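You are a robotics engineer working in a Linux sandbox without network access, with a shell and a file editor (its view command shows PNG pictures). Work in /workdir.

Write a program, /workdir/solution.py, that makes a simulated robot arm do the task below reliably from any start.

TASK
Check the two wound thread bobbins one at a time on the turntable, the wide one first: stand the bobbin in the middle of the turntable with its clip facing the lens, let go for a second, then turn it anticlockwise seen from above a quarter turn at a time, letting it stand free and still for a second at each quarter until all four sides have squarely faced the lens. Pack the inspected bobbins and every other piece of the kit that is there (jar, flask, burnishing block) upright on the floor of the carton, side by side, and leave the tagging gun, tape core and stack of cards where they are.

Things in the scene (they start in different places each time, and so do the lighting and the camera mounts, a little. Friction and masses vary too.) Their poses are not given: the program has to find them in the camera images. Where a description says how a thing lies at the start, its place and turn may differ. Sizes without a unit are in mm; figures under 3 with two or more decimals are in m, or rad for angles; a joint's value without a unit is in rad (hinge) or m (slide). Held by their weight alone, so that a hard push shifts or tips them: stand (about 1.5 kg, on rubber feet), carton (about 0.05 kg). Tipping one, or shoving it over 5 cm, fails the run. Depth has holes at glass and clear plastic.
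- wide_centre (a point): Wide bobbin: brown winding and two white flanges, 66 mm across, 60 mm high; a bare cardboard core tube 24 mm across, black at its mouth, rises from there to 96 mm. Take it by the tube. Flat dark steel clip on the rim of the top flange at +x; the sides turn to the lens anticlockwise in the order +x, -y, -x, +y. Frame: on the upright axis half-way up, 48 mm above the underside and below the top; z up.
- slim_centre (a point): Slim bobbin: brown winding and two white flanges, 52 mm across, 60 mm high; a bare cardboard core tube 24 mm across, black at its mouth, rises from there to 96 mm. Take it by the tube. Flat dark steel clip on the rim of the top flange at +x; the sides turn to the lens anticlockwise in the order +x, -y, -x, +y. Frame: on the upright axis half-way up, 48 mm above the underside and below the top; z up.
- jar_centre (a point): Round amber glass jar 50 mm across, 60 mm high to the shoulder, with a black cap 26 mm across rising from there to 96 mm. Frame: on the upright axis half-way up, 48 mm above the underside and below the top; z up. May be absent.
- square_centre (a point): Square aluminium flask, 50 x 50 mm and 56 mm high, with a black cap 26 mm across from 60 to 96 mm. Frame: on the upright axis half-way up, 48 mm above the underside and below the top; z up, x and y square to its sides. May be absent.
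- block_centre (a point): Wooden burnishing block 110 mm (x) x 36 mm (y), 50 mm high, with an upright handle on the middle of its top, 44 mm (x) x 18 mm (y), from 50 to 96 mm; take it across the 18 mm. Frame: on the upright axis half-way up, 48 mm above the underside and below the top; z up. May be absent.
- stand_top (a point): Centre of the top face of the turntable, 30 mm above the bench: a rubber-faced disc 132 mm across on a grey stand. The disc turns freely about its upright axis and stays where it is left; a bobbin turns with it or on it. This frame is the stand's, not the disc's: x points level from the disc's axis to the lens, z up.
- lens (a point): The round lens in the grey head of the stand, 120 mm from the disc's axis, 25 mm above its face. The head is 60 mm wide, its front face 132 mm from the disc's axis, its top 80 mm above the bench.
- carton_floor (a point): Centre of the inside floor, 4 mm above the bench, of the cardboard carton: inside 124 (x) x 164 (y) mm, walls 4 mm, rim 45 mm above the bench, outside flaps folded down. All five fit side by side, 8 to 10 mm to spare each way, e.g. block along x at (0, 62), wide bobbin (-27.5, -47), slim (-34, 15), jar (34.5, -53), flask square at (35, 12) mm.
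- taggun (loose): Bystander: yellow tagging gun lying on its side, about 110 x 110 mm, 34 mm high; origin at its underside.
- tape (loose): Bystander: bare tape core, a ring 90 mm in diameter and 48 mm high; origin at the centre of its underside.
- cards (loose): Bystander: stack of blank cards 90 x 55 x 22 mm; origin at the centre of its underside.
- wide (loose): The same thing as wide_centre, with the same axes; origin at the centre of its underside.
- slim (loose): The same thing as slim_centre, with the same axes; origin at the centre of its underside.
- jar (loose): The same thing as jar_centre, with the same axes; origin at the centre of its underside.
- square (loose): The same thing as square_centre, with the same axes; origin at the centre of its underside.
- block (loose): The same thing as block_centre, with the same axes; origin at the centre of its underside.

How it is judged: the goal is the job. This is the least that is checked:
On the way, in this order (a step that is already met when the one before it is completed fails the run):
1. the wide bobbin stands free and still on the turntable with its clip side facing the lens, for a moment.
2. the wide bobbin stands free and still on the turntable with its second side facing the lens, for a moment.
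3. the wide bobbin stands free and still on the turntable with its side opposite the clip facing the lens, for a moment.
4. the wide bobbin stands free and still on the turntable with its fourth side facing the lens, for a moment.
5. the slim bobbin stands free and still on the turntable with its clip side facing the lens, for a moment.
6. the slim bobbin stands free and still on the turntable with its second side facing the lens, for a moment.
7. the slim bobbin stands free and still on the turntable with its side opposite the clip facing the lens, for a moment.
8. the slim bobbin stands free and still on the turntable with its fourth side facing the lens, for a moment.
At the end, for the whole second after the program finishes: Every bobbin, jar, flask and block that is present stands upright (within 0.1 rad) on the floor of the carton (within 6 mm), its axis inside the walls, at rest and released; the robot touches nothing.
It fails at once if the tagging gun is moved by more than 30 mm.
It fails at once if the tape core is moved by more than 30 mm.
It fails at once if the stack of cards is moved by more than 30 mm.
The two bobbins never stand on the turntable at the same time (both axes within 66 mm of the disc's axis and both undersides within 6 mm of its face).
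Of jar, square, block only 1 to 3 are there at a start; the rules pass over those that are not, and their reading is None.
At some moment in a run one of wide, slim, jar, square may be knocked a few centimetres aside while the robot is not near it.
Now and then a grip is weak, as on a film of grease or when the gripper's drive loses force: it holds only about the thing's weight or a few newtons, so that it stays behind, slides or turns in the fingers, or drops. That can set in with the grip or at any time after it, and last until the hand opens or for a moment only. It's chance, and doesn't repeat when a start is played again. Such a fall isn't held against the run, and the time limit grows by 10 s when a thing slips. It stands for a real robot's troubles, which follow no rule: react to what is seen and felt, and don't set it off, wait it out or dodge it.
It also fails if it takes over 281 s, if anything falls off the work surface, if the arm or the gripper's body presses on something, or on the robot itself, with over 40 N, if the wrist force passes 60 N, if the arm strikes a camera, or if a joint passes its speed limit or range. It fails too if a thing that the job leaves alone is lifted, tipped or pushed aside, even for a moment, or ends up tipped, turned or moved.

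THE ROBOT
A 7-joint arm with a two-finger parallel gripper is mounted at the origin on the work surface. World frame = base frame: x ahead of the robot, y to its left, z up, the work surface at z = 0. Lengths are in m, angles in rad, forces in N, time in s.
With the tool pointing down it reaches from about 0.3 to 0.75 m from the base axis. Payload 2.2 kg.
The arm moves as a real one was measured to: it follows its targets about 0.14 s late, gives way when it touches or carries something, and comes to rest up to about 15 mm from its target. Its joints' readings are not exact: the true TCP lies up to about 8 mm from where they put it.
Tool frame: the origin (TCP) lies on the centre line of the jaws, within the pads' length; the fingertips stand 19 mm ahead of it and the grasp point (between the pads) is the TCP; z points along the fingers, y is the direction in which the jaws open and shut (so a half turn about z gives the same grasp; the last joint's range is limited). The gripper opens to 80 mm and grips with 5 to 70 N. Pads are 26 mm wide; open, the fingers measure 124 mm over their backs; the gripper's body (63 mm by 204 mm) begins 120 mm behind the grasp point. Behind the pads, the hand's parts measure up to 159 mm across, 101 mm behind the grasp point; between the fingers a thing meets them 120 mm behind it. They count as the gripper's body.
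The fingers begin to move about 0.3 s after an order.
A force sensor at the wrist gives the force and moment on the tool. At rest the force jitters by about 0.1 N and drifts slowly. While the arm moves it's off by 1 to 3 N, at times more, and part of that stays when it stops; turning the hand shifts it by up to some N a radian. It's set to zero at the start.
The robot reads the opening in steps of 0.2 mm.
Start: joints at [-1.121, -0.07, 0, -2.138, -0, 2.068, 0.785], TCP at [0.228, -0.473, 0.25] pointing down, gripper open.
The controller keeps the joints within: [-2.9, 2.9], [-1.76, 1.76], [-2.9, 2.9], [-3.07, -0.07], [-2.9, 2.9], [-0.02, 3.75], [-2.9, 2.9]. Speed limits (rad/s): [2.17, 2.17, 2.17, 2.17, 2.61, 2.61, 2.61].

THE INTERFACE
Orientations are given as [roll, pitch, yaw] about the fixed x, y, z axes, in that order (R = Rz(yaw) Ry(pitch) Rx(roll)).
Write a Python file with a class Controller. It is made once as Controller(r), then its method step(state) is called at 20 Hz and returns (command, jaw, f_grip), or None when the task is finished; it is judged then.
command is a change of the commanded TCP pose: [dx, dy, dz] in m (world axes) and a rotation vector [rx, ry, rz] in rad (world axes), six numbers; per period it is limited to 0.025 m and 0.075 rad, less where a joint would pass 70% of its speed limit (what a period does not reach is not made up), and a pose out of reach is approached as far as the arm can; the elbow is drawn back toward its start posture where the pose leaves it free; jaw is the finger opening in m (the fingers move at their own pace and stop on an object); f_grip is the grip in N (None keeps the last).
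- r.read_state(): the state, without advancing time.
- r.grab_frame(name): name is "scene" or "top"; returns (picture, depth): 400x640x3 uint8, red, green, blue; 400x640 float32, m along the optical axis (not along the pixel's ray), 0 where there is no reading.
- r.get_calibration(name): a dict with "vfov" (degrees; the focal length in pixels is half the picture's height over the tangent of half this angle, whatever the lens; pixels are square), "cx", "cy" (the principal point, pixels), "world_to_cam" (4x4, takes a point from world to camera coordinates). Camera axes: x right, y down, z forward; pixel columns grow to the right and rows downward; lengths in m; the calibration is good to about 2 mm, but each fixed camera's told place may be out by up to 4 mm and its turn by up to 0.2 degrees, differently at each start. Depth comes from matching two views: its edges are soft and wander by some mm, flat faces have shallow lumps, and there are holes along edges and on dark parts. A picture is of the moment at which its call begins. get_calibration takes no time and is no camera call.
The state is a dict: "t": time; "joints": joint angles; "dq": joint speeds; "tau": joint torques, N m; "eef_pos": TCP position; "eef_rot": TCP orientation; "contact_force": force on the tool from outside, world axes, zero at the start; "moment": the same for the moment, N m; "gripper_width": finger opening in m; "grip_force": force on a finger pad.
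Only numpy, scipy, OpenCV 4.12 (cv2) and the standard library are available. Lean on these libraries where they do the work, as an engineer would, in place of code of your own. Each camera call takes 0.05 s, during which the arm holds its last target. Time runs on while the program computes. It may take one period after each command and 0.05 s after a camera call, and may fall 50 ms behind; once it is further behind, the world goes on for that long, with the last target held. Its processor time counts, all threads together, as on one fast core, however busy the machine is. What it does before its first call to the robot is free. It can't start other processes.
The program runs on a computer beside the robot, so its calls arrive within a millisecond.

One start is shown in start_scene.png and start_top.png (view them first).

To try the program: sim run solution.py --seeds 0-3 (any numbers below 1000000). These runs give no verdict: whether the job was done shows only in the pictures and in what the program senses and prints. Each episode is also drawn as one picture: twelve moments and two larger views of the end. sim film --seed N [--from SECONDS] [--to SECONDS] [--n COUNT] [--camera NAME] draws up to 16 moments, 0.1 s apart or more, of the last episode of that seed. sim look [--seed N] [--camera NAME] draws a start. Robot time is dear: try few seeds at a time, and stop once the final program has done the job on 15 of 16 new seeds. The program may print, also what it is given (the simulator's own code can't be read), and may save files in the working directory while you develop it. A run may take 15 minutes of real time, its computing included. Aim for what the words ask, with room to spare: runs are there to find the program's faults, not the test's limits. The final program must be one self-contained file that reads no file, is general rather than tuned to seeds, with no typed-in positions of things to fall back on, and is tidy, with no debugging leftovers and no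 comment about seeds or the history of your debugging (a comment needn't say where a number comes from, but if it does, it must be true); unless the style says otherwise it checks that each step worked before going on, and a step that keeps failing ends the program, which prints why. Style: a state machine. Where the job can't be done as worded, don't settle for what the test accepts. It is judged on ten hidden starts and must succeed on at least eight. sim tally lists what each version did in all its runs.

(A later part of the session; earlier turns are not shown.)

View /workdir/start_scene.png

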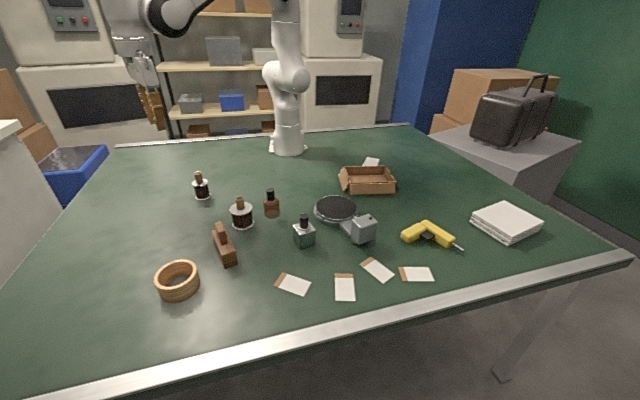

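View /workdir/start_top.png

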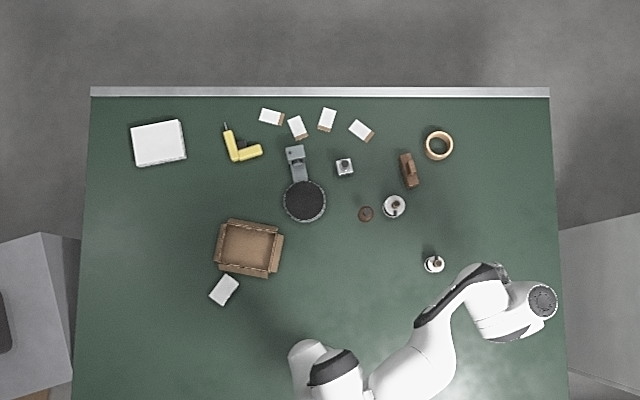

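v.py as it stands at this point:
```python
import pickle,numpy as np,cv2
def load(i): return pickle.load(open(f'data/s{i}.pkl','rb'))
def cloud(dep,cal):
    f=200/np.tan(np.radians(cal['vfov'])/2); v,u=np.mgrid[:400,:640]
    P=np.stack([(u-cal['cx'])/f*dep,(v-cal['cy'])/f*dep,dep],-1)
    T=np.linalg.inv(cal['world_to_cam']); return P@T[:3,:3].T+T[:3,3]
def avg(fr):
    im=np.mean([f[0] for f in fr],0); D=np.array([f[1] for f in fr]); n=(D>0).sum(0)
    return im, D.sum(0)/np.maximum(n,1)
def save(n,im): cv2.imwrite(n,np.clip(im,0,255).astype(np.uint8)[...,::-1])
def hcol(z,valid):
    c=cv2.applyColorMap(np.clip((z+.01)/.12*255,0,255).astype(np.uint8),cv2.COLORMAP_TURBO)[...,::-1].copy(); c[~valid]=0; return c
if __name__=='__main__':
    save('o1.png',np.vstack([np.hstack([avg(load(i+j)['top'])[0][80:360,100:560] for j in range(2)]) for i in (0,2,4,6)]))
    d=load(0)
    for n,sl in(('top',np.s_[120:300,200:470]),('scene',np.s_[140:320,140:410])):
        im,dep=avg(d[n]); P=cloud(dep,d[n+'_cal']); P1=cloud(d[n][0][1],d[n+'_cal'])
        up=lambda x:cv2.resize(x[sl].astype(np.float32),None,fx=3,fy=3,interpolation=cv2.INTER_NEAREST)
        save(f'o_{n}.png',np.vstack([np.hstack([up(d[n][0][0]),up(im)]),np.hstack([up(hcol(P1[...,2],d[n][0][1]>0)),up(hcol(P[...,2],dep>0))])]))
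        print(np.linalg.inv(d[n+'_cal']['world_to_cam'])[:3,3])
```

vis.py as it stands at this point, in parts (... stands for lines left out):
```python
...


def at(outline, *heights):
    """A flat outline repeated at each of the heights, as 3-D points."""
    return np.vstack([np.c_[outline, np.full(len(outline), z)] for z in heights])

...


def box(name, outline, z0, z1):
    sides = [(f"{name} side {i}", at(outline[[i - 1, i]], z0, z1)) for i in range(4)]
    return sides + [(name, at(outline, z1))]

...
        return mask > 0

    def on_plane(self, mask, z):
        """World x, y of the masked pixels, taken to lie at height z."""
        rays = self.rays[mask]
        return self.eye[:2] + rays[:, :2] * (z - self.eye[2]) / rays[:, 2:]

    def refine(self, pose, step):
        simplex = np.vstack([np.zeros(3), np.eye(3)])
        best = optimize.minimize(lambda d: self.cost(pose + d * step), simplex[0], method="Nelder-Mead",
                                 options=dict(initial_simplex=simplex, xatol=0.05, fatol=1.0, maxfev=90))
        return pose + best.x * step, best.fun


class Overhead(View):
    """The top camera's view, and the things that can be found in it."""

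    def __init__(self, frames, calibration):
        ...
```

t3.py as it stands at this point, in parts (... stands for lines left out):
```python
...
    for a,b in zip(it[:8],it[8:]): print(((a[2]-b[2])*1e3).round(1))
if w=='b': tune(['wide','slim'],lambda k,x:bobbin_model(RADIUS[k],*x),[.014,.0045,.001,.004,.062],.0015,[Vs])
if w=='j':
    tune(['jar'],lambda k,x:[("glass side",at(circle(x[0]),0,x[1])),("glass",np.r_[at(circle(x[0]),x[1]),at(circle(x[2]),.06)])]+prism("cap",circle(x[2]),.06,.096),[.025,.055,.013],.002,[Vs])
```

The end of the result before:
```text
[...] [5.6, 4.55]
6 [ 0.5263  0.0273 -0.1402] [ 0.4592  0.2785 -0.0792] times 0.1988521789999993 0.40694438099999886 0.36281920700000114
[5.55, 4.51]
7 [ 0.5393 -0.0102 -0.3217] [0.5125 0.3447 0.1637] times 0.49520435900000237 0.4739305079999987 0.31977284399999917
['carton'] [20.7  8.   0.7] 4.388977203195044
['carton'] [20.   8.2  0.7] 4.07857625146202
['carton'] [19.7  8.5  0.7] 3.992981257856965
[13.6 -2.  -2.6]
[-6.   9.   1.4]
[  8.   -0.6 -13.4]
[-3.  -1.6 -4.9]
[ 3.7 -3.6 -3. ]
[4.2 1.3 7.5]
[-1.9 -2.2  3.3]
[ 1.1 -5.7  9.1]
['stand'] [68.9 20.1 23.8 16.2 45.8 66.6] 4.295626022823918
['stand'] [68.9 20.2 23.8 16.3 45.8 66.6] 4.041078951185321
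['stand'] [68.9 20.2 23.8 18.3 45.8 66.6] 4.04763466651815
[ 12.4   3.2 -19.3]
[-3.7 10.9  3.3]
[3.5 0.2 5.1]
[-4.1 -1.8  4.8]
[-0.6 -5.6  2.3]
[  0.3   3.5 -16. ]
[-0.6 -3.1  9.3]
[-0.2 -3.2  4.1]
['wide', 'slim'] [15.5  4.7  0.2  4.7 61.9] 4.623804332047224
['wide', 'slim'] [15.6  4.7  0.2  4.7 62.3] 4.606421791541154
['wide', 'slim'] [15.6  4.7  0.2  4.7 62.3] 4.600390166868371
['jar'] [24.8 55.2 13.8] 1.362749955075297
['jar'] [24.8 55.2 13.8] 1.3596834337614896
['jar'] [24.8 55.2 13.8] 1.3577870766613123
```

```bash
cd /workdir; cat > lay.py <<'E'
import numpy as np,itertools,time
from scipy import optimize
S={'wide':(0,0,33),'slim':(0,0,26),'jar':(0,0,25),'square':(25,25,0),'block':(55,18,0)}
ex={'block':(0,62),'wide':(-27.5,-47),'slim':(-34,15),'jar':(34.5,-53),'square':(35,12)}
def gaps(P,sh):
    w=(np.array([62,82])-sh[:,:2]-sh[:,2:])
    i,j=np.triu_indices(len(P),1); q=abs(P[i]-P[j])-sh[i,:2]-sh[j,:2]
    return np.r_[(w-P).ravel(),(w+P).ravel(),np.linalg.norm(np.maximum(q,0),axis=1)+np.minimum(q.max(1),0)-sh[i,2]-sh[j,2]]
rng=np.random.default_rng(0)
for n in(1,2,3):
  for c in itertools.combinations(['jar','square','block'],n):
    ks=['wide','slim',*c]; sh=np.array([S[k] for k in ks],float)
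    def sol(P,sh): 
        r=optimize.minimize(lambda x:-x[-1],np.r_[P.ravel(),0],constraints=dict(type='ineq',fun=lambda x:gaps(x[:-1].reshape(-1,2),sh)-x[-1]),method='SLSQP'); return gaps(r.x[:-1].reshape(-1,2),sh).min(),r.x[:-1].round()
    t=time.time();a=sol(np.array([ex[k] for k in ks],float),sh);t=time.time()-t
    b=max((sol(rng.uniform(-50,50,(len(ks),2)),sh) for _ in range(40)),key=lambda r:r[0])
    print(c,'%.1f'%a[0],a[1],'%.2fs'%t,'best %.1f'%b[0],b[1])
E
python3 lay.py
```

```text
('jar',) 8.9 [-20.  -2.  27.  47.  28. -48.] 0.12s best 10.5 [ 19.  39.  26. -46. -27. -13.]
('square',) 7.3 [-22. -42. -29.  25.  30.  14.] 0.04s best 8.6 [ 20. -40. -27.   7.  28.  48.]
('block',) 7.0 [ 22. -42. -29.   6.  -0.  57.] 0.04s best 7.0 [ 22.  -4. -29. -49.  -0.  54.]
('jar', 'square') 6.3 [-23. -15. -30.  50.  31. -51.  31.  37.] 0.12s best 6.5 [-23. -43. -29.  36.  31.  -6.  31.  51.]
('jar', 'block') 2.6 [-26. -46. -33.  15.  34. -54.   0.  61.] 0.05s best 5.0 [-24.  23.  31. -10.  32.  52.  -2. -59.]
('square', 'block') 3.8 [ -7. -45. -32.  12.  33.  13.   0.  60.] 0.06s best 3.8 [  7.  45.  32. -12. -33. -13.  -2. -60.]
('jar', 'square', 'block') 2.6 [-26. -46. -33.  15.  34. -54.  34.  12.   0.  61.] 0.06s best 2.9 [ 26.   7. -32. -42. -34.  15.  22. -54.   4.  61.]
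```

```bash
cd /workdir; cat > p_head.py <<'E'
"""Inspect two bobbins on a turntable, then pack them and the rest of the kit in a carton.

Depth finds things roughly; painted models matched to the colour picture place them exactly.
Each piece is pinched from two sides so that it sits on the tool axis. Wherever one is let go,
the camera's view of it then gives the local offset between the camera's and the arm's
coordinates, which the narrow gaps in the carton need.
"""
from collections import Counter, deque
from dataclasses import dataclass

import cv2
import numpy as np
from scipy import ndimage, optimize
from scipy.spatial.transform import Rotation

cv2.setNumThreads(1)

# ------------------------------------------------------------------ geometry

HEIGHT = 0.096                  # of every piece of the kit
SHOULDER = 0.060                # the body's top, at most; above it is the neck
RADIUS = {"wide": 0.033, "slim": 0.026, "jar": 0.025}
HALF = {"square": (0.025, 0.025), "block": (0.055, 0.018)}
NECK = {"wide": 0.024, "slim": 0.024, "jar": 0.026, "square": 0.026, "block": 0.018}
HANDLE_LENGTH = 0.044
SYMMETRY = {"square": np.pi / 2, "block": np.pi}
BOBBINS = ("wide", "slim")
ORDER = ("wide", "slim", "square", "block", "jar")
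DISC_Z, DISC_R = 0.030, 0.066
HEAD_X, HEAD_Z = 0.155, 0.080   # middle of the top of the stand's head
FLOOR_Z, RIM_Z, WALL = 0.004, 0.045, 0.004
INSIDE = np.array([0.062, 0.082])   # half sizes of the carton's floor
QUARTER = np.pi / 2


def wrap(angle, period=2 * np.pi):
    return (angle + period / 2) % period - period / 2


def unit(angle):
    return np.array([np.cos(angle), np.sin(angle)])


def turn(xy, angle):
    c, s = unit(angle)
    return np.asarray(xy) @ np.array([[c, s], [-s, c]])


def bearing(xy):
    return np.arctan2(xy[1], xy[0])


def apart(a, b):
    return np.hypot(a[0] - b[0], a[1] - b[1])


def span(kind):
    """Radius of the circle round a piece's footprint."""
    return np.hypot(*HALF[kind]) if kind in HALF else RADIUS[kind]


def circle(radius, n=24):
    return radius * unit(np.arange(n) * 2 * np.pi / n).T


def rectangle(hx, hy, x=0.0):
    return np.array([[x + hx, hy], [x - hx, hy], [x - hx, -hy], [x + hx, -hy]])


def at(outline, *heights):
    """A flat outline repeated at each of the heights, as 3-D points."""
    return np.vstack([np.c_[outline, np.full(len(outline), z)] for z in heights])


def posed(points, pose, z=0.0):
    """Points of an upright thing in the world, given its (x, y, yaw) and the height it stands at."""
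    return np.c_[turn(points[:, :2], pose[2]) + pose[:2], points[:, 2] + z]


def column(xy, radius, z0, z1):
    return at(circle(radius, 12) + xy[:2], z0, z1)


# A model is a list of (name of a colour, convex set of points), to be painted in order.

def prism(name, outline, z0, z1):
    return [(name + " side", at(outline, z0, z1)), (name, at(outline, z1))]


def box(name, outline, z0, z1):
    sides = [(f"{name} side {i}", at(outline[[i - 1, i]], z0, z1)) for i in range(4)]
    return sides + [(name, at(outline, z1))]


def bobbin_model(radius):
    return (prism("foot", circle(radius), 0, 0.003)
            + [("winding", at(circle(radius - 0.0045), 0.003, 0.057)),
               ("flange", at(circle(radius), 0.057, SHOULDER)),
               ("clip", at(rectangle(0.0078, 0.0047, radius - 0.0076), SHOULDER, 0.062))]
            + prism("tube", circle(0.012), SHOULDER, HEIGHT)
            + [("mouth", at(circle(0.009), HEIGHT))])


def carton_model():
    inner, outer = rectangle(*INSIDE), rectangle(*INSIDE + WALL)
    walls, flaps, rims = [], [], []
    for i in range(4):
        edge, normal = [i - 1, i], unit(i * QUARTER)
        hinge = inner[edge] + WALL * normal
        walls.append((f"wall {i}", at(inner[edge], FLOOR_Z, RIM_Z)))
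        flaps.append((f"flap {i}", np.r_[at(hinge, RIM_Z), at(hinge + 0.0197 * normal, 0.0085)]))
        rims.append((f"rim {i}", at(np.r_[inner[edge], outer[edge]], RIM_Z)))
    return [("floor", at(inner, FLOOR_Z))] + walls + flaps + rims


MODELS = {
    "wide": bobbin_model(RADIUS["wide"]),
    "slim": bobbin_model(RADIUS["slim"]),
    "jar": ([("glass side", at(circle(0.025), 0, 0.055)),
             ("glass", np.r_[at(circle(0.025), 0.055), at(circle(0.013), SHOULDER)])]
            + prism("cap", circle(0.013), SHOULDER, HEIGHT)),
    "square": (box("body", rectangle(*HALF["square"]), 0, 0.056)
               + prism("cap", circle(0.013), 0.056, HEIGHT)),
    "block": (box("body", rectangle(*HALF["block"]), 0, 0.050)
              + box("handle", rectangle(0.022, 0.009), 0.050, HEIGHT)),
    "carton": carton_model(),
    "stand": ([("arm", at(rectangle(0.045, 0.024, 0.095), 0, 0.016))]
              + prism("base", circle(0.069, 48), 0, 0.020)
              + [("disc side", at(circle(DISC_R, 48), 0.020, DISC_Z)),
                 ("disc", at(circle(DISC_R - 0.001, 48), DISC_Z))]
              + box("head", rectangle(0.023, 0.030, HEAD_X), 0, HEAD_Z)),
}


def solids(kind, pose, z):
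    """The body and the neck of a piece, each as a convex set of world points."""
    body = rectangle(*HALF[kind]) if kind in HALF else circle(RADIUS[kind])
    neck = rectangle(0.022, 0.009) if kind == "block" else circle(0.013)
    return [posed(at(body, 0, SHOULDER), pose, z), posed(at(neck, SHOULDER, HEIGHT), pose, z)]


E
cat > p_vis.py <<'E'
# ------------------------------------------------------------------ vision

class View:
    """An averaged colour and depth picture, with its calibration."""

    def __init__(self, frames, calibration):
        self.rgb = np.mean([f[0] for f in frames], axis=0, dtype=np.float32)
        depths = np.array([f[1] for f in frames])
        hits = (depths > 0).sum(axis=0, dtype=np.float32)
        self.valid = hits > 0
        self.depth = depths.sum(axis=0) / np.maximum(hits, 1)
        self.focal = len(hits) / 2 / np.tan(np.radians(calibration["vfov"]) / 2)
        self.centre = np.array([calibration["cx"], calibration["cy"]])
        self.to_cam = np.asarray(calibration["world_to_cam"])
        self.eye = -self.to_cam[:3, :3].T @ self.to_cam[:3, 3]

    def project(self, points):
        cam = points @ self.to_cam[:3, :3].T + self.to_cam[:3, 3]
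        return cam[:, :2] / cam[:, 2:] * self.focal + self.centre

    def hull(self, points):
        return cv2.convexHull(self.project(points).astype(np.float32))

    def outline(self, points):
        """Mask of the pixels that the hull of the points covers."""
        mask = np.zeros(self.valid.shape, np.uint8)
        cv2.fillConvexPoly(mask, np.round(self.hull(points)).astype(np.int32), 1)
        return mask > 0


class Fit:
    """Matches a painted model to the picture near a pose.

    The colours of its faces, and of sectors of the background, are solved for at every pose
    tried, so the lighting doesn't matter. Only a bobbin's clip is required to be dark.
    """

    ZOOM, SECTORS, BLUR, MARGIN = 4, 12, 0.8, 3

    def __init__(self, view, model, pose, z=0.0, ignore=(), region=None):
        self.view, self.z = view, z
        self.names = sorted({name for name, _ in model})
        self.count = self.SECTORS + len(self.names)
        self.points = np.vstack([p for _, p in model])
        ends = np.cumsum([len(p) for _, p in model])
        self.parts = [(self.SECTORS + self.names.index(name), slice(end - len(p), end))
                      for (name, p), end in zip(model, ends)]

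        uv = view.project(posed(self.points, pose, z) if region is None else region)
        size = np.array(view.valid.shape[::-1])
        self.corner = np.clip(uv.min(axis=0) - self.MARGIN - 2, 0, size - 8).astype(int)
        far = np.clip(uv.max(axis=0) + self.MARGIN + 3, self.corner + 8, size).astype(int)
        window = np.s_[self.corner[1]:far[1], self.corner[0]:far[0]]
        self.shape = rows, cols = tuple((far - self.corner)[::-1])
        v, u = np.mgrid[:rows * self.ZOOM, :cols * self.ZOOM]
        around = np.arctan2(v - v.mean(), u - u.mean()) / (2 * np.pi) % 1
        self.background = (around * self.SECTORS).astype(np.uint8)
        self.bins = ((v // self.ZOOM) * cols + u // self.ZOOM) * self.count

        if region is None:
            covered = self.coverage(pose)[..., self.SECTORS:].sum(axis=2) > 0.5
        else:
            covered = view.outline(region)[window]
        self.used = ndimage.distance_transform_edt(~covered) <= self.MARGIN
        for points in ignore:
            self.used &= ~ndimage.binary_dilation(view.outline(points)[window])
        picture = cv2.GaussianBlur(view.rgb[window], (0, 0), self.BLUR)
        self.pixels = (cv2.cvtColor(picture, cv2.COLOR_RGB2YCrCb) * [1.0, 2.5, 2.5])[self.used]

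    def coverage(self, pose):
        """The share that each colour has of each pixel."""
        uv = self.view.project(posed(self.points, pose, self.z))
        uv = np.round(((uv - self.corner + 0.5) * self.ZOOM - 0.5) * 16).astype(np.int32)
        labels = self.background.copy()
        for label, part in self.parts:
            cv2.fillConvexPoly(labels, cv2.convexHull(uv[part]), label, shift=4)
        counts = np.bincount((self.bins + labels).ravel(), minlength=np.prod(self.shape) * self.count)
        share = counts.reshape(*self.shape, self.count).astype(np.float32) / self.ZOOM ** 2
        return cv2.GaussianBlur(share, (3, 3), self.BLUR)

    def misfit(self, pose):
        share = self.coverage(pose)[self.used].astype(float)
        weight = np.full(self.count, 0.05)
        prior = np.tile(self.pixels.mean(axis=0), (self.count, 1))
        if "clip" in self.names:
            clip = self.SECTORS + self.names.index("clip")
            weight[clip], prior[clip] = 100.0, (60, 0, 0)
        colours = np.linalg.solve(share.T @ share + np.diag(weight),
                                  share.T @ self.pixels + weight[:, None] * prior)
        return np.sqrt(((share @ colours - self.pixels) ** 2).sum(axis=1) + 100).mean() - 10

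    def best_yaw(self, pose, period):
        return min((np.r_[pose[:2], yaw] for yaw in np.arange(0, period, 0.2)), key=self.misfit)

    def refine(self, pose, shift, twist):
        """The best pose nearby and its misfit; shift and twist are the search's first steps."""
        step = np.array([shift, shift, twist])
        simplex = np.vstack([np.zeros(3), np.eye(3)])
        best = optimize.minimize(
            lambda d: self.misfit(pose + d * step), simplex[0], method="Nelder-Mead",
            options=dict(initial_simplex=simplex, xatol=0.1, fatol=1.0, maxfev=70))
        return pose + best.x * step, best.fun


def fit_fixture(view, kind, pose, ignore=(), shifts=(0.004, 0.001)):
    """Exact pose of the stand or the carton, from a rough one."""
    for shift in shifts:
        inside = [posed(at(rectangle(*INSIDE - 0.008), RIM_Z), pose)] if kind == "carton" else []
        fit = Fit(view, MODELS[kind], pose, ignore=[*ignore, *inside])
        pose, _ = fit.refine(pose, shift, 8 * shift)
    return pose


class Overhead(View):
    """The top camera's view, and the things that can be found in it."""

    def __init__(self, frames, calibration):
        super().__init__(frames, calibration)
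        v, u = np.ogrid[:self.valid.shape[0], :self.valid.shape[1]]
        u, v = np.float32((u - self.centre[0]) / self.focal), np.float32((v - self.centre[1]) / self.focal)
        x, y, z = (float(origin) + self.depth * (u * a + v * b + c)
                   for origin, (a, b, c) in zip(self.eye, np.float32(self.to_cam[:3, :3].T)))
        self.xy = np.dstack([x, y])
        self.area = self.valid & (x > 0.12) & (x * x + y * y < 0.86 ** 2)
        bench = self.area & (np.abs(z) < 0.014)
        samples = np.c_[x[bench], y[bench], np.ones(bench.sum())][::9]
        a, b, c = np.float32(np.linalg.lstsq(samples, z[bench][::9], rcond=None)[0])
        self.height = np.where(self.valid, z - a * x - b * y - c, 0)
        self.robot = cv2.dilate(np.uint8(self.height > 0.16), np.ones((11, 11))) > 0
        self.area &= ~self.robot
        red, green, blue = cv2.split(self.rgb)
        self.brown = (red > 1.06 * green) & (green - blue < 2.2 * (red - green))

    def on_plane(self, mask, z):
        """World x, y of the masked pixels, taken to lie at height z."""
        uv = (np.argwhere(mask)[:, ::-1] - self.centre) / self.focal
        rays = np.c_[uv, np.ones(len(uv))] @ self.to_cam[:3, :3]
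        return self.eye[:2] + rays[:, :2] * (z - self.eye[2]) / rays[:, 2:]

    def peaks(self):
        """Places and heights of the things that are about as tall as an upright piece."""
        tall = self.area & (self.height > 0.064)
        xy, height = self.xy[tall], self.height[tall]
        free, found = np.ones(len(xy), bool), []
        while free.any() and height[free].max() > 0.075:
            summit = np.where(free, height, 0).argmax()
            distance = np.linalg.norm(xy - xy[summit], axis=1)
            top = free & (distance < 0.035) & (height > height[summit] - 0.012)
            if top.sum() >= 8 and height[summit] >= height[distance < 0.012].max():
                found.append(np.r_[xy[top].mean(axis=0), height[summit]])
            free &= distance > 0.035
        return found

    def find_piece(self, kind, xy, z=0.0, ignore=()):
        """Exact (x, y, yaw) of an upright piece near xy."""
        pose, _ = self.try_piece(kind, xy, z, ignore, span(kind) + 0.002)
        fit = Fit(self, MODELS[kind], pose, z, ignore)
        if kind in BOBBINS:
            pose = fit.best_yaw(pose, 2 * np.pi)
        return fit.refine(pose, 0.001, 0.0 if kind == "jar" else 0.06)[0]

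    def try_piece(self, kind, xy, z, ignore, radius):
        """Rough pose and misfit of a kind of piece, judged within a radius of xy."""
        pose = np.r_[xy[:2], 0.0]
        model = [part for part in MODELS[kind] if part[0] != "clip"]
        fit = Fit(self, model, pose, z, ignore, column(xy, radius, z, z + SHOULDER))
        if kind in SYMMETRY:
            return fit.refine(fit.best_yaw(pose, SYMMETRY[kind]), 0.004, 0.1)
        return fit.refine(pose, 0.004, 0.0)

    def find_kit(self, places):
        """Which piece stands at each of the places, as {kind: place}."""
        kit, others = {}, []
        for xy in places:
            shoulder = (self.outline(column(xy, 0.023, SHOULDER, SHOULDER))
                        & ~self.outline(column(xy, 0.013, SHOULDER, HEIGHT)))
            if (~self.valid[shoulder]).mean() > 0.45:
                kit["jar"] = xy
            elif self.brown[shoulder].mean() > 0.5:
                kit["block"] = xy
            else:
                others.append(xy)
        if len(others) >= 2:
            kinds = ("wide", "slim", "square")[:len(others)]
            misfit = [[self.try_piece(kind, xy, 0.0, (), 0.036)[1] for kind in kinds] for xy in others]
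            for i, j in zip(*optimize.linear_sum_assignment(np.log(misfit))):
                kit[kinds[j]] = others[i]
        return kit

    def find_stand(self):
        dark = self.rgb.max(axis=2) < 0.6 * np.percentile(self.rgb[self.area], 99)
        flat = self.area & dark & (np.abs(self.height - DISC_Z) < 0.016)
        room = ndimage.distance_transform_edt(ndimage.binary_closing(flat))
        if room.max() < 10:
            return None
        centre = self.on_plane(room > 0.8 * room.max(), DISC_Z).mean(axis=0)
        neck = at(rectangle(0.012, 0.018, 0.090), 0.016)
        head = at(rectangle(0.020, 0.027, HEAD_X), HEAD_Z)

        def likeness(pose):
            tall = self.height[self.outline(posed(head, pose))] > 0.066
            red, green, blue = self.rgb[self.outline(posed(neck, pose))].mean(axis=0)
            return tall.mean() + 5 * min(red, blue) / green

        pose = max((np.r_[centre, yaw] for yaw in np.arange(-np.pi, np.pi, 0.06)), key=likeness)
        return fit_fixture(self, "stand", pose)

    def find_carton(self):
        labels, _ = ndimage.label(ndimage.binary_opening(self.brown & self.area))
        sizes = np.bincount(labels.ravel(), minlength=2)[1:]
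        if sizes.max() < 1000:
            return None
        xy = self.on_plane(labels == sizes.argmax() + 1, 0.015)
        yaw = min(np.arange(-QUARTER, QUARTER, 0.02), key=lambda a: np.ptp(xy @ unit(a)))
        local = turn(xy, -yaw)
        centre = turn((local.min(axis=0) + local.max(axis=0)) / 2, yaw)
        return fit_fixture(self, "carton", np.r_[centre, yaw])


class HandEye:
    """The offset from the top camera's x, y to the arm's, as a Gaussian process over the bench."""

    def __init__(self, first_guess):
        self.first_guess = first_guess
        self.places, self.offsets = [], []

    def learn(self, seen, commanded):
        self.places.append(seen[:2])
        self.offsets.append(commanded[:2] - seen[:2] - self.first_guess)

    def to_arm(self, xy):
        xy = np.asarray(xy[:2])
        if not self.places:
            return xy + self.first_guess
        places = np.array([xy, *self.places])
        kernel = 25 * np.exp(-((places[:, None] - places) ** 2).sum(axis=2) / (2 * 0.45 ** 2))
        weights = np.linalg.solve(kernel[1:, 1:] + 0.5 * np.eye(len(self.places)), kernel[0, 1:])
        return xy + self.first_guess + weights @ np.array(self.offsets)


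# ------------------------------------------------------------------ layout of the carton

EXAMPLE_LAYOUT = {"block": (0, 62), "wide": (-27.5, -47), "slim": (-34, 15),
                  "jar": (34.5, -53), "square": (35, 12)}     # mm, in the carton's frame


def gaps(kinds, places, fixed):
    """Gaps of the pieces to the walls and to each other; none for the first `fixed` among themselves."""
    half = np.array([HALF.get(kind, (0, 0)) for kind in kinds])
    radius = np.array([RADIUS.get(kind, 0) for kind in kinds])
    room = (INSIDE - half - radius[:, None])[fixed:]
    i, j = np.triu_indices(len(kinds), 1)
    i, j = i[j >= fixed], j[j >= fixed]
    q = np.abs(places[i] - places[j]) - half[i] - half[j]
    between = np.hypot(*np.maximum(q, 0).T) + np.minimum(q.max(axis=1), 0) - radius[i] - radius[j]
    return np.r_[(room - places[fixed:]).ravel(), (room + places[fixed:]).ravel(), between]


def spread(packed, slots):
    """Moves the slots to where their gaps are widest; returns them and the narrowest gap."""
    kinds = [*packed, *slots]

    def gaps_mm(x):
        places = np.array([*packed.values(), *(x.reshape(-1, 2) / 1000)])
        return 1000 * gaps(kinds, places, len(packed))

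    def crowding(x):
        g = gaps_mm(x)
        return np.log(np.exp(2 * (g.min() - g)).sum()) / 2 - g.min()

    x = optimize.minimize(crowding, 1000 * np.ravel(list(slots.values())), method="SLSQP").x
    return dict(zip(slots, x.reshape(-1, 2) / 1000)), gaps_mm(x).min() / 1000


def plan_layout(kinds):
    slots = {kind: np.array(EXAMPLE_LAYOUT[kind]) / 1000 for kind in kinds}
    starts = [slots]
    if "jar" in kinds and "square" not in kinds:
        starts.append({**slots, "jar": np.array(EXAMPLE_LAYOUT["square"]) / 1000})
    return max((spread({}, start) for start in starts), key=lambda plan: plan[1])[0]


E
cat > p_arm.py <<'E'
# ------------------------------------------------------------------ the arm

DT = 0.05
YAW_RANGE = (-1.85, 3.4)        # of the hand, relative to its bearing, within the last joint's range
GRIP_Z = 0.085                  # TCP above a piece's underside: the fingertips just clear the shoulder
GRIP, PINCH = 30.0, 10.0        # N


class Dropped(Exception):
    """The piece is no longer between the fingers."""


def hand_rotation(pose):
    return Rotation.from_euler("xyz", [np.pi, pose[4], pose[3]])


class Arm:
    """Motions as generators that yield once a period. A pose is (x, y, z, yaw, tilt).

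    A PI loop on the measured pose takes out what the joints' friction leaves.
    """

    LIMIT = np.array([0.003, 0.003, 0.003, 0.01, 0.01, 0.025])
    KP = np.array([1.0, 0.35, 1.0, 0.7, 0.7, 0.7])      # radial, tangential, up, and about them
    KI = np.array([6.0, 3.5, 6.0, 4.0, 4.0, 5.0])

    def __init__(self, state):
        self.state = state
        self.goal = np.r_[state["eef_pos"], state["eef_rot"][2], 0.0]
        self.recent = deque([self.goal.copy()] * 5, maxlen=5)
        self.integral, self.trim, self.error = np.zeros(6), np.zeros(6), np.zeros(6)
        self.jaw, self.grip = 0.08, GRIP
        self.holding = None     # width of what is held
        self.resting = False    # in contact: leave the position alone

    @property
    def position(self):
        return self.state["eef_pos"]

    @property
    def width(self):
        return self.state["gripper_width"]

    def command(self):
        last = self.recent[-1]
        self.recent.append(self.goal.copy())
        due = 0.3 * self.recent[0] + 0.7 * self.recent[1]
        measured = Rotation.from_euler("xyz", self.state["eef_rot"])
        self.error = np.r_[due[:3] - self.position, (hand_rotation(due) * measured.inv()).as_rotvec()]
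        frame = np.kron(np.eye(2), Rotation.from_euler("z", bearing(self.position)).as_matrix())
        error = np.clip(self.error @ frame, -self.LIMIT, self.LIMIT)
        if self.resting:
            error[:5] = 0
        self.integral = np.clip(self.integral + self.KI * error * DT, -8 * self.LIMIT, 8 * self.LIMIT)
        trim = frame @ (self.integral + self.KP * error)
        step = np.r_[self.goal[:3] - last[:3], (hand_rotation(self.goal) * hand_rotation(last).inv()).as_rotvec()]
        step, self.trim = step + trim - self.trim, trim
        return step, self.jaw, self.grip

    def tick(self):
        yield
        if self.holding and self.width < self.holding - 0.008:
            self.holding = None
            raise Dropped

    def wait(self, seconds):
        for _ in range(round(seconds / DT)):
            yield from self.tick()

    def pose(self, xy=None, z=None, yaw=None, tilt=0.0):
        """The present goal with some of its parts replaced."""
        return np.r_[self.goal[:2] if xy is None else xy[:2], self.goal[2] if z is None else z,
                     self.goal[3] if yaw is None else yaw, tilt]

    def move(self, *poses, speed=0.3):
        """Through the poses, each leg starting just before the last one ends."""
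        self.resting = False
        origin, legs, end = self.goal.copy(), [], 0.0
        for leg in np.diff([origin, *poses], axis=0):
            length, twist = np.linalg.norm(leg[:3]), np.linalg.norm(leg[3:])
            if length > 1e-4 or twist > 1e-3:
                duration = max(length / speed, 2.0 * np.sqrt(length), twist / 0.85, 0.25)
                start = max(end - 0.2, 0.0)
                legs.append((start, duration, leg))
                end = start + duration
        for t in np.arange(DT, end + DT, DT):
            self.goal = origin + sum(leg * (1 - np.cos(np.pi * np.clip((t - start) / duration, 0, 1))) / 2
                                     for start, duration, leg in legs)
            yield from self.tick()

    def settle(self, tolerance=0.002, timeout=1.2):
        """Until the hand is over its goal and at its yaw."""
        yield from self.wait(0.2)
        for _ in range(round(timeout / DT)):
            if np.hypot(*self.error[:2]) < tolerance and abs(self.error[5]) < 0.015:
                return
            yield from self.tick()

    def lower(self, z, speed, limit=3.5):
        """Straight down to z, or until something pushes back; returns whether it did."""
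        self.resting = False
        forces = deque([self.state["contact_force"][2]] * 16, maxlen=16)
        pace = 0.0
        for _ in range(round((abs(self.goal[2] - z) / speed + 1.2) / DT)):
            pace = min(speed, pace + 0.25 * DT, np.sqrt(0.3 * max(self.goal[2] - z, 0)))
            self.goal[2] = max(z, self.goal[2] - pace * DT)
            yield from self.tick()
            force = self.state["contact_force"][2]
            if force - np.median(list(forces)[:10]) > limit:
                self.rest()
                return True
            forces.append(force)
            if self.goal[2] <= z and self.position[2] < z + 0.0015:
                break
        return False

    def rest(self):
        """Stop pushing: the goal's height becomes the present one."""
        self.goal[2] = self.position[2]
        self.resting = True

    def close(self, force):
        """Close until the fingers stop; returns their opening."""
        self.jaw, self.grip = 0.0, force
        widths = deque(maxlen=3)
        for i in range(40):
            yield
            widths.append(self.width)
            if i > 8 and np.ptp(widths) < 0.0005:
                break
        return self.width

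    def open(self, width):
        self.jaw, self.holding = width, None
        for _ in range(30):
            yield
            if self.width > width - 0.004:
                break


E
cat > p_task.py <<'E'
# ------------------------------------------------------------------ the job

FACING_TOLERANCE = 0.075        # rad, of a bobbin's side to the lens
CENTRE_TOLERANCE = 0.006        # of a bobbin to the disc's axis
WIDE_OPEN, AJAR = 0.066, 0.044  # jaw openings
MAX_FAILURES = 5                # of one step with one piece


class GiveUp(Exception):
    """The job can't be finished."""


@dataclass
class Piece:
    kind: str
    pose: np.ndarray            # x, y, yaw in the top camera's coordinates
    z: float = 0.0              # height of what it stands on
    sides_shown: int = 0
    packed: bool = False
    centred: bool = False       # last let go from the tool axis, and not moved since
    released_at: np.ndarray = None  # the arm's x, y then, until the camera has seen it

    @property
    def needs_inspection(self):
        return self.kind in BOBBINS and self.sides_shown < 4

    @property
    def solids(self):
        return solids(self.kind, self.pose, self.z)


class Controller:
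    """A state machine. Each state is a generator that runs the arm and returns the next state."""

    def __init__(self, r):
        self.robot = r
        self.arm = None
        self.view = self.stand = self.carton = self.hand_eye = None
        self.pieces, self.slots = [], {}
        self.piece = None           # the one being worked on
        self.target = None          # where it is to stand: x, y, and the hand's yaw there
        self.grip_z = GRIP_Z
        self.failures = Counter()
        self.machine = self.run()

    def step(self, state):
        self.arm = self.arm or Arm(state)
        self.arm.state = state
        return self.arm.command() if next(self.machine, "finished") is None else None

    def run(self):
        state = self.survey
        try:
            while state:
                try:
                    state = yield from state()
                except Dropped:
                    state = self.recover
        except GiveUp as reason:
            self.say(f"giving up: {reason}")

    def say(self, text):
        print(f"{self.arm.state['t']:6.1f} s  {text}")

    def failed(self, why):
        """Count a failed step; one that keeps failing ends the job."""
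        why = f"{self.piece.kind}: {why}" if self.piece else why
        self.say(why)
        self.failures[why] += 1
        if self.failures[why] >= MAX_FAILURES:
            raise GiveUp(f"{why} ({MAX_FAILURES} times)")

    # ---- states

    def survey(self):
        """Find the stand, the carton and the kit, and plan the packing."""
        yield
        self.view = self.capture("top", Overhead)
        self.stand, self.carton = self.view.find_stand(), self.view.find_carton()
        if self.stand is None or self.carton is None:
            self.failed("can't see the stand and the carton")
            return self.survey
        kit = self.view.find_kit(self.free_peaks())
        if not all(kind in kit for kind in BOBBINS):
            self.failed("can't see both bobbins")
            return self.survey
        self.pieces = [Piece(kind, self.view.find_piece(kind, kit[kind])) for kind in ORDER if kind in kit]
        self.slots = plan_layout([piece.kind for piece in self.pieces])
        from_side = fit_fixture(self.capture("scene"), "stand", self.stand, shifts=(0.006, 0.002))
        self.hand_eye = HandEye(np.clip((from_side - self.stand)[:2] / 2, -0.007, 0.007))
        self.say(f"found {', '.join(self.slots)}")
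        return self.choose

    def choose(self):
        """Take up the next piece, or finish."""
        self.piece = next((piece for piece in self.pieces if not piece.packed), None)
        return self.look if self.piece else self.finish
        yield

    def look(self):
        """Find the piece with the arm out of the way, and decide what it needs."""
        piece = self.piece
        seen = [column(piece.pose, span(piece.kind) + 0.035, 0, HEIGHT + piece.z)]
        if self.in_carton(piece.pose):
            seen = [self.carton_outline()]
        yield from self.observe(seen)
        if not self.locate(piece):
            self.failed("not found standing")
            return self.look
        if piece.needs_inspection and piece.z == DISC_Z:
            return self.inspect
        if not piece.needs_inspection and piece.z == FLOOR_Z:
            return self.check_packing
        return self.pick

    def inspect(self):
        """The bobbin has stood free on the turntable: count the side if it faces the lens."""
        piece = self.piece
        off_centre, off_angle = apart(piece.pose, self.stand), self.turn_needed()
        if off_centre < CENTRE_TOLERANCE and abs(off_angle) < FACING_TOLERANCE:
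            yield from self.arm.wait(max(0.0, self.free_since + 1.5 - self.robot.read_state()["t"]))
            piece.sides_shown += 1
            self.say(f"{piece.kind}: side {piece.sides_shown} shown, {np.degrees(off_angle):+.1f} deg "
                     f"and {1000 * off_centre:.1f} mm off")
        else:
            self.failed(f"side {piece.sides_shown + 1} is not yet squarely before the lens")
        return self.rotate if piece.needs_inspection and off_centre < CENTRE_TOLERANCE else self.pick

    def rotate(self):
        """Turn the bobbin, standing on the disc, until its next side faces the lens."""
        arm, piece, angle = self.arm, self.piece, self.turn_needed()
        yaw, _ = self.plan_grasp([angle], piece.pose)
        if not (yield from self.approach(yaw, AJAR + 0.010)) or not (yield from self.grasp(GRIP)):
            return self.look
        yield from arm.move(arm.pose(yaw=yaw + angle), resting=True)
        yield from arm.settle(tolerance=0.01)
        piece.pose[2] += angle
        yield from self.release()
        return self.look

    def pick(self):
        """Centre the piece on the tool axis and take hold of it."""
        arm, piece = self.arm, self.piece
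        if piece.needs_inspection:
            place, angle = self.stand[:2], self.turn_needed()
            angles = [angle, angle - np.copysign(2 * np.pi, angle)]
        else:
            place, period = self.slot_for(piece), SYMMETRY.get(piece.kind)
            angles = (wrap(self.carton[2] - piece.pose[2], period) + period * np.arange(-2, 3) if period
                      else np.arange(-6, 7) * np.pi / 8)
        yaw, angle = self.plan_grasp(angles, place)
        self.target = np.r_[place, yaw + angle]
        if piece.centred:
            reached = yield from self.approach(yaw, AJAR)
        else:
            reached = yield from self.centre(yaw)
        if not reached or not (yield from self.grasp(GRIP)):
            return self.look
        return self.carry

    def carry(self):
        """Lift the piece over what is on the way and bring it above its place."""
        arm, piece = self.arm, self.piece
        z = self.grip_z + self.headroom(piece.pose, self.target)
        xy = self.hand_eye.to_arm(self.target)
        piece.pose[2] += self.target[2] - arm.goal[3]
        yield from arm.move(arm.pose(z=z), arm.pose(xy, z, self.target[2]), speed=0.25)
        yield from arm.settle(tolerance=0.003)
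        return self.set_down

    def set_down(self):
        """Lower the piece until it stands; if it lands on an edge instead, shift it and try again."""
        arm, piece = self.arm, self.piece
        level = DISC_Z if piece.needs_inspection else FLOOR_Z
        touched = yield from arm.lower(level + self.grip_z - 0.020, speed=0.04)
        short = arm.position[2] - self.grip_z - level
        if touched and level == FLOOR_Z and short > RIM_Z - FLOOR_Z - 0.010:
            self.failed("caught on the way into the carton")
            self.target[:2] += self.way_off_edge(on_rim=short < 0.049)
            z = arm.position[2] + 0.022
            yield from arm.move(arm.pose(z=z), arm.pose(self.hand_eye.to_arm(self.target), z))
            yield from arm.settle()
            return self.set_down
        if not touched:
            self.failed("felt no touchdown")
        piece.pose[:2], piece.z = self.target[:2], level
        yield from arm.wait(0.15)
        yield from self.release()
        return self.look

    def check_packing(self):
        """The piece stands in the carton: accept it, unless it takes room that the others need."""
        piece = self.piece
        packed = self.packed_places()
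        waiting = {p.kind: self.slots[p.kind] for p in self.pieces if not p.packed and p is not piece}
        if waiting:
            here = self.to_carton(piece.pose)
            slots, gap = spread({**packed, piece.kind: here}, waiting)
            _, possible = spread(packed, {piece.kind: self.slots[piece.kind], **waiting})
            if piece.kind in SYMMETRY:
                gap -= span(piece.kind) / 2 * abs(wrap(piece.pose[2] - self.carton[2], SYMMETRY[piece.kind]))
            self.say(f"  gap {gap*1e3:.1f} of {possible*1e3:.1f}")  #DBG
            if gap < min(possible - 0.0009, 0.004) and self.failures["moved", piece.kind] < 2:
                self.failures["moved", piece.kind] += 1
                self.say(f"{piece.kind}: moving it up to make room")
                return self.pick
            self.slots.update(slots)
        piece.packed = True
        self.say(f"{piece.kind}: packed")
        return self.choose
        yield

    def recover(self):
        """The piece has left the fingers: let go, back off and look for it."""
        arm, piece = self.arm, self.piece
        self.failed("slipped out of the fingers")
        piece.pose[:2] = arm.position[:2]
        piece.centred, piece.released_at = False, None
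        arm.goal[:3] = 0.5 * (arm.goal[:3] + arm.position)
        yield from arm.open(AJAR)
        self.free_since = arm.state["t"]
        return self.look

    def finish(self):
        """Make sure that everything still stands in the carton."""
        yield from self.observe([self.carton_outline()])
        peaks = self.view.peaks()
        for piece in self.pieces:
            if not any(apart(peak, piece.pose) < 0.018 and peak[2] < 0.115 for peak in peaks):
                self.piece, piece.packed = piece, False
                self.failed("no longer stands where it was packed")
                return self.look
        self.say("done")
        return None

    # ---- seeing

    def capture(self, camera, kind=View):
        frames = [self.robot.grab_frame(camera) for _ in range(2)]
        return kind(frames, self.robot.get_calibration(camera))

    def observe(self, solids_to_see):
        """Take the arm to the nearest place where it hides none of the solids, and take a picture."""
        arm = self.arm
        hulls = [self.view.hull(points) for points in solids_to_see]
        z = max(arm.goal[2], self.travel_z())

        def clear(xy):
            hand = np.r_[column(xy, 0.110, z + 0.10, z + 0.20), column(xy, 0.070, z, z + 0.42)]
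            left = 0.03 * unit(bearing(xy) + QUARTER)
            forearm = np.r_[column(xy - 0.09 * unit(bearing(xy)) + left, 0.105, z + 0.30, z + 0.40),
                            column(0.3 * xy, 0.10, 0.65, 0.70)]
            return not any(cv2.intersectConvexConvex(self.view.hull(part), hull)[0] > 0
                           for part in (hand, forearm) for hull in hulls)

        places = [arm.goal[:2]] + [radius * unit(angle) for radius in (0.36, 0.44, 0.52, 0.60)
                                   for angle in np.arange(-1.3, 1.3, 0.07)]
        places.sort(key=lambda xy: apart(xy, arm.goal))
        xy = next(filter(clear, places), places[-1])
        yaw = self.reachable_yaw(arm.goal[3], xy)
        yield from arm.move(arm.pose(z=z), arm.pose(xy, z, yaw))
        yield from arm.wait(0.15)
        self.view = self.capture("top", Overhead)

    def free_peaks(self, known=()):
        """Tall things other than the stand's head and the known pieces."""
        head = self.stand[:2] + HEAD_X * unit(self.stand[2])
        peaks = [p for p in self.view.peaks()
                 if np.any(np.abs(turn(p[:2] - head, -self.stand[2])) > (0.032, 0.038))]
        for piece in known:
            nearest = min(peaks, key=lambda p: apart(p, piece.pose), default=None)
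            peaks = [p for p in peaks if p is not nearest or apart(p, piece.pose) > 0.022]
        return peaks

    def locate(self, piece):
        """Update the piece's pose from the last picture; returns whether it was found upright."""
        others = [p for p in self.pieces if p is not piece]
        peaks = [p for p in self.free_peaks(others) if apart(p, piece.pose) < 0.15]
        if not peaks:
            return False
        peak = min(peaks, key=lambda p: apart(p, piece.pose))
        piece.z = (DISC_Z if apart(peak, self.stand) < DISC_R else FLOOR_Z if self.in_carton(peak) else 0.0)
        if not -0.022 < peak[2] - piece.z - HEIGHT < 0.014:
            return False
        neighbours = [s for p in others if apart(p.pose, peak) < 0.15 for s in p.solids]
        expected = piece.pose
        piece.pose = self.view.find_piece(piece.kind, peak, piece.z, neighbours)
        if piece.z == FLOOR_Z:
            self.carton = fit_fixture(self.view, "carton", self.carton, neighbours + piece.solids, (0.002,))
        undisturbed = apart(piece.pose, expected) < (0.012 if piece.released_at is not None else 0.004)
        if undisturbed and piece.released_at is not None and piece.centred and piece.kind != "block":
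            self.hand_eye.learn(piece.pose, piece.released_at)
        piece.centred &= undisturbed
        piece.released_at = None
        return True

    # ---- planning

    def to_carton(self, xy):
        return turn(xy[:2] - self.carton[:2], -self.carton[2])

    def in_carton(self, xy):
        return bool(np.all(np.abs(self.to_carton(xy)) < INSIDE))

    def carton_outline(self):
        return posed(at(rectangle(*INSIDE + 0.025), 0, HEIGHT), self.carton)

    def packed_places(self):
        return {p.kind: self.to_carton(p.pose) for p in self.pieces if p.packed}

    def slot_for(self, piece):
        """Where to put the piece in the carton, given those that are there already."""
        waiting = {p.kind: self.slots[p.kind] for p in self.pieces if not p.packed}
        slots, gap = spread(self.packed_places(), waiting)
        self.slots.update(slots)
        slot = slots[piece.kind]
        if not any(self.in_carton(xy) for xy in self.hand_eye.places):
            room = INSIDE - HALF.get(piece.kind, RADIUS.get(piece.kind)) - 0.009
            slot = np.clip(slot, -room, room)   # the arm's error here is still unknown
        return self.carton[:2] + turn(slot, self.carton[2])

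    def way_off_edge(self, on_rim):
        """A small step for the held piece away from the nearest walls, or the nearest neighbours."""
        kinds, places = zip(*self.packed_places().items(), (self.piece.kind, None))

        def room(step):
            moved = np.array([*places[:-1], self.to_carton(self.target[:2] + step)])
            g = gaps(kinds, moved, len(kinds) - 1)
            g = g - 0.003 * ((np.arange(len(g)) < 4) == on_rim)
            return -np.exp(-g / 0.002).sum()

        return max(circle(0.002, 16), key=room)

    def turn_needed(self):
        """Angle by which the bobbin has to turn for its next side to face the lens."""
        return wrap(self.stand[2] + self.piece.sides_shown * QUARTER - self.piece.pose[2])

    def travel_z(self):
        """Height at which the empty hand clears everything."""
        return max(piece.z for piece in self.pieces) + HEIGHT + 0.019 + 0.022

    def tall_things(self):
        """Circles (x, y, radius) round everything else that is as high as the fingertips get low."""
        things = [(*(self.stand[:2] + turn((HEAD_X, y), self.stand[2])), 0.028) for y in (-0.012, 0.012)]
        for p in self.pieces:
            if p is not self.piece:
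                along = (-0.014, 0, 0.014) if p.kind == "block" else (0,)
                things += [(*(p.pose[:2] + d * unit(p.pose[2])), 0.013) for d in along]
        return np.array(things)

    def headroom(self, start, end):
        """Height for the underside of the held piece between two places."""
        reach = span(self.piece.kind) + 0.012
        path = np.linspace(start[:2], end[:2], 40)

        def crosses(xy, radius):
            return np.linalg.norm(path - xy[:2], axis=1).min() < radius + reach

        if apart(start, end) < 0.015 and self.piece.z > 0:
            return self.piece.z + 0.025
        tall = any(crosses(thing, thing[2]) for thing in self.tall_things())
        return (HEIGHT + FLOOR_Z if tall else SHOULDER + FLOOR_Z) + 0.022

    @staticmethod
    def reachable_yaw(yaw, xy):
        return np.clip(yaw, bearing(xy) + YAW_RANGE[0], bearing(xy) + YAW_RANGE[1])

    def finger_room(self, xy, yaw, opening, things):
        """Gap between the open fingers and the tall things, counted up to what is ample."""
        outside = np.abs(turn(things[:, :2] - xy[:2], -yaw)) - (0.013, opening / 2 + 0.022)
        return min((np.hypot(*np.maximum(outside, 0).T) - things[:, 2]).min(), 0.012)

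    def plan_grasp(self, angles, place):
        """The hand's yaw for taking the piece, and which of the angles to turn it by on its way."""
        piece, things = self.piece, self.tall_things()
        if piece.kind == "block":
            yaws = piece.pose[2] + np.pi * np.arange(-3, 4)
        else:
            yaws = np.arange(-3.2, 4.6, 0.15)
        plans = []
        for yaw in yaws[self.reachable_yaw(yaws, piece.pose) == yaws]:
            room, first = self.finger_room(piece.pose, yaw, AJAR + 0.010, things), yaw
            if not piece.centred:
                first = self.pinch_yaw(yaw)
                room = min(room, self.finger_room(piece.pose, first, WIDE_OPEN, things))
            for angle in angles:
                if self.reachable_yaw(yaw + angle, place) == yaw + angle:
                    turning = abs(first - self.arm.goal[3]) + abs(angle)
                    score = room + self.finger_room(place, yaw + angle, AJAR, things) - 0.001 * turning
                    plans.append((score, yaw, angle))
        return max(plans)[1:]

    def pinch_yaw(self, yaw):
        """The hand's yaw for the centring pinch, at right angles to the grasp."""
        options = [y for y in (yaw - QUARTER, yaw + QUARTER) if self.reachable_yaw(y, self.piece.pose) == y]
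        return min(options, key=lambda y: abs(y - self.arm.goal[3]))

    # ---- handling

    def approach(self, yaw, opening):
        """Bring the open fingers down round the piece's neck; returns whether they got there."""
        arm, piece = self.arm, self.piece
        arm.jaw, z = opening, self.travel_z()
        xy = self.hand_eye.to_arm(piece.pose)
        yield from arm.move(arm.pose(z=max(z, arm.goal[2])), arm.pose(xy, z, yaw))
        yield from arm.settle(tolerance=0.004)
        if (yield from arm.lower(piece.z + self.grip_z, speed=0.07, limit=5.0)):
            short = arm.position[2] - piece.z - self.grip_z
            if short > 0.012:
                self.failed("a finger came down on something")
                piece.centred = False
                return False
            self.grip_z = min(self.grip_z + short + 0.004, GRIP_Z + 0.010)
            yield from arm.move(arm.pose(z=piece.z + self.grip_z))
        yield from arm.settle(tolerance=0.0015, timeout=0.6)
        return True

    def centre(self, yaw):
        """Pinch the neck at right angles to the grasp, and turn the open hand to the grasp."""
        arm, piece = self.arm, self.piece
        is_block = piece.kind == "block"
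        opening = 0.080 if is_block else WIDE_OPEN
        if not (yield from self.approach(self.pinch_yaw(yaw), opening)):
            return False
        if not (yield from self.grasp(PINCH, HANDLE_LENGTH if is_block else None)):
            return False
        opening = 0.066 if is_block else AJAR + 0.006
        yield from arm.open(opening)
        things = self.tall_things()
        if all(self.finger_room(piece.pose, y, opening, things) > 0.005 for y in np.linspace(arm.goal[3], yaw, 9)):
            yield from arm.move(arm.pose(yaw=yaw))
            yield from arm.settle(tolerance=0.001, timeout=0.6)
            return True
        return (yield from self.approach(yaw, AJAR))

    def grasp(self, force, neck=None):
        """Close on the piece; returns whether its neck is between the pads."""
        neck = neck or NECK[self.piece.kind]
        self.arm.resting = True
        width = yield from self.arm.close(force)
        if not neck - 0.006 < width < neck + 0.005:
            self.failed("the fingers did not close on its neck")
            self.piece.centred = False
            yield from self.arm.open(min(0.08, max(WIDE_OPEN, width + 0.02)))
            return False
        self.arm.holding = width
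        return True

    def release(self):
        piece = self.piece
        piece.centred, piece.released_at = True, self.arm.position[:2].copy()
        yield from self.arm.open(AJAR)
        self.free_since = self.arm.state["t"]
E
sed -i 's/def move(self, \*poses, speed=0.3):/def move(self, *poses, speed=0.3, resting=False):/; /each leg starting just before/{n;s/self.resting = False/self.resting = resting/}' p_arm.py
cat > p_dbg.py <<'E'


import pickle as _pk, time as _tm, traceback as _tb, os as _os
_Base = Controller
class Controller(_Base):
    def __init__(s, r):
        s.log=[]; s.frames=[]; s.ev=[]; s.id=None; s.side=[]
        super().__init__(r)
    def say(s,t):
        super().say(t); s.ev.append((s.arm.state['t'],t))
    def capture(s,camera,kind=View):
        v=super().capture(camera,kind)
        s.frames.append((s.arm.state['t'],camera,v.rgb.round().astype(np.uint8),v.depth.astype(np.float32),s.robot.get_calibration(camera)))
        return v
    def locate(s,p):
        ex=p.pose.copy(); rel=p.released_at; ok=super().locate(p)
        s.say(f"  loc {p.kind} {ok} {(p.pose[:2]*1e3).round(1)} z{p.z} d {((p.pose-ex)[:2]*1e3).round(1)} {np.degrees(wrap(p.pose[2]-ex[2],SYMMETRY.get(p.kind,2*np.pi))):.1f}deg"+(f" off {((rel-p.pose[:2])*1e3).round(1)} track {((rel-s.relgoal[:2])*1e3).round(1)} yaw {s.relgoal[3]:.2f} dz {s.relz*1e3:.1f}" if rel is not None else '')+(f" carton {(s.carton*1e3).round(1)}" if p.z==FLOOR_Z else ''))
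        s.ev.append((s.arm.state['t'],('loc',len(s.frames)-1,p.kind,s.stand.copy(),s.carton.copy(),[(q.kind,q.pose.copy(),q.z,q.packed) for q in s.pieces])))
        return ok
    def release(s):
        s.relgoal=s.arm.goal.copy(); s.relz=s.arm.position[2]-s.piece.z-s.grip_z
        yield from super().release()
    def step(s,st):
        try: out=super().step(st)
        except Exception: _tb.print_exc(file=__import__('sys').stdout); out=None
        g=s.machine.gi_yieldfrom if s.machine.gi_frame else None; names=[]
        while g is not None: names.append(g.__name__); g=g.gi_yieldfrom
        s.log.append((st,s.arm.goal.copy(),s.arm.error.copy(),s.arm.trim.copy(),names,s.arm.holding,s.piece.kind if s.piece else None))
        if st['t']>279 and out is not None: print('TIMEOUT'); out=None
        if out is None:
            n='/workdir/data/run_%d_%d.pkl'%(int(_tm.time())%100000,_os.getpid()); _pk.dump((s.log,s.frames,s.ev),open(n,'wb')); print(n,'guess',s.hand_eye and (s.hand_eye.first_guess*1e3).round(1))
        return out
E
cat > build.sh <<'E'
cat p_head.py p_vis.py p_arm.py p_task.py | grep -v '#DBG' > solution.py
cat p_head.py p_vis.py p_arm.py p_task.py p_dbg.py > dbg.py
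E
sh build.sh; cat > t4.py <<'E'
from v import load
from solution import *
import time
for i in range(8):
    d=load(i)
    class R:
        def grab_frame(s,n): return d[n][np.random.randint(6)]
        def get_calibration(s,n): return d[n+'_cal']
        def read_state(s): return d['st']
    c=Controller(R()); t=time.process_time()
    for k in range(3): c.step(d['st'])
    print('%.1fs'%(time.process_time()-t),c.stand.round(3),c.carton.round(3),c.hand_eye.first_guess.round(4),[(p.kind,p.pose.round(3).tolist()) for p in c.pieces],spread({},c.slots)[1])
E
OMP_NUM_THREADS=1 OPENBLAS_NUM_THREADS=1 python3 t4.py
```

```text
   0.0 s  found wide, slim, square, block, jar
2.8s [ 0.568  0.005 -0.58 ] [0.541 0.26  0.108] [-0.0063 -0.0016] [('wide', [0.635, -0.282, 0.327]), ('slim', [0.417, -0.126, 1.144]), ('square', [0.466, -0.252, 0.166]), ('block', [0.421, -0.382, 0.817]), ('jar', [0.667, -0.195, 0.0])] 0.002564949592202572
   0.0 s  found wide, slim, block, jar
2.3s [ 0.589 -0.01   0.546] [ 0.589  0.206 -0.046] [ 0.0018 -0.0058] [('wide', [0.616, -0.302, 0.952]), ('slim', [0.486, -0.313, 1.62]), ('block', [0.497, -0.188, 1.084]), ('jar', [0.421, -0.171, 0.0])] 0.004654181848861343
   0.0 s  found wide, slim, square, block, jar
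2.0s [ 0.429  0.08  -0.481] [ 0.441  0.403 -0.223] [-0.0021 -0.0001] [('wide', [0.675, -0.249, 4.972]), ('slim', [0.558, -0.408, 0.394]), ('square', [0.604, -0.13, 0.549]), ('block', [0.467, -0.232, 0.192]), ('jar', [0.353, -0.353, 0.0])] 0.002564949592202572
   0.0 s  found wide, slim, square
1.8s [ 0.428 -0.038  0.108] [ 0.396  0.363 -0.172] [0.002  0.0006] [('wide', [0.464, -0.416, 1.504]), ('slim', [0.629, -0.107, 4.287]), ('square', [0.498, -0.168, -0.003])] 0.007333332049540044
   0.0 s  found wide, slim, square, jar
2.6s [ 0.545  0.018 -0.52 ] [ 0.548  0.235 -0.168] [0.0002 0.0027] [('wide', [0.611, -0.194, 2.62]), ('slim', [0.478, -0.411, 2.843]), ('square', [0.661, -0.268, 0.875]), ('jar', [0.492, -0.308, 0.0])] 0.006088908174202261
   0.0 s  found wide, slim, square
2.2s [ 0.598  0.019 -0.248] [ 0.391  0.254 -0.233] [-0.0002 -0.0011] [('wide', [0.459, -0.162, 2.926]), ('slim', [0.652, -0.101, 3.805]), ('square', [0.521, -0.304, 1.182])] 0.007333332049540044
   0.0 s  found wide, slim, square, block, jar
2.5s [ 0.527  0.027 -0.145] [ 0.457  0.277 -0.08 ] [0.0001 0.0017] [('wide', [0.317, -0.344, 1.642]), ('slim', [0.586, -0.328, 2.4]), ('square', [0.534, -0.237, 0.166]), ('block', [0.62, -0.134, 2.415]), ('jar', [0.482, -0.108, 0.0])] 0.002564949592202572
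   0.0 s  found wide, slim, square, block, jar
2.4s [ 0.54  -0.011 -0.32 ] [0.514 0.345 0.162] [0.0001 0.0016] [('wide', [0.538, -0.282, 5.699]), ('slim', [0.659, -0.278, 2.639]), ('square', [0.599, -0.196, 1.196]), ('block', [0.445, -0.249, 1.765]), ('jar', [0.461, -0.129, 0.0])] 0.002564949592202572
```

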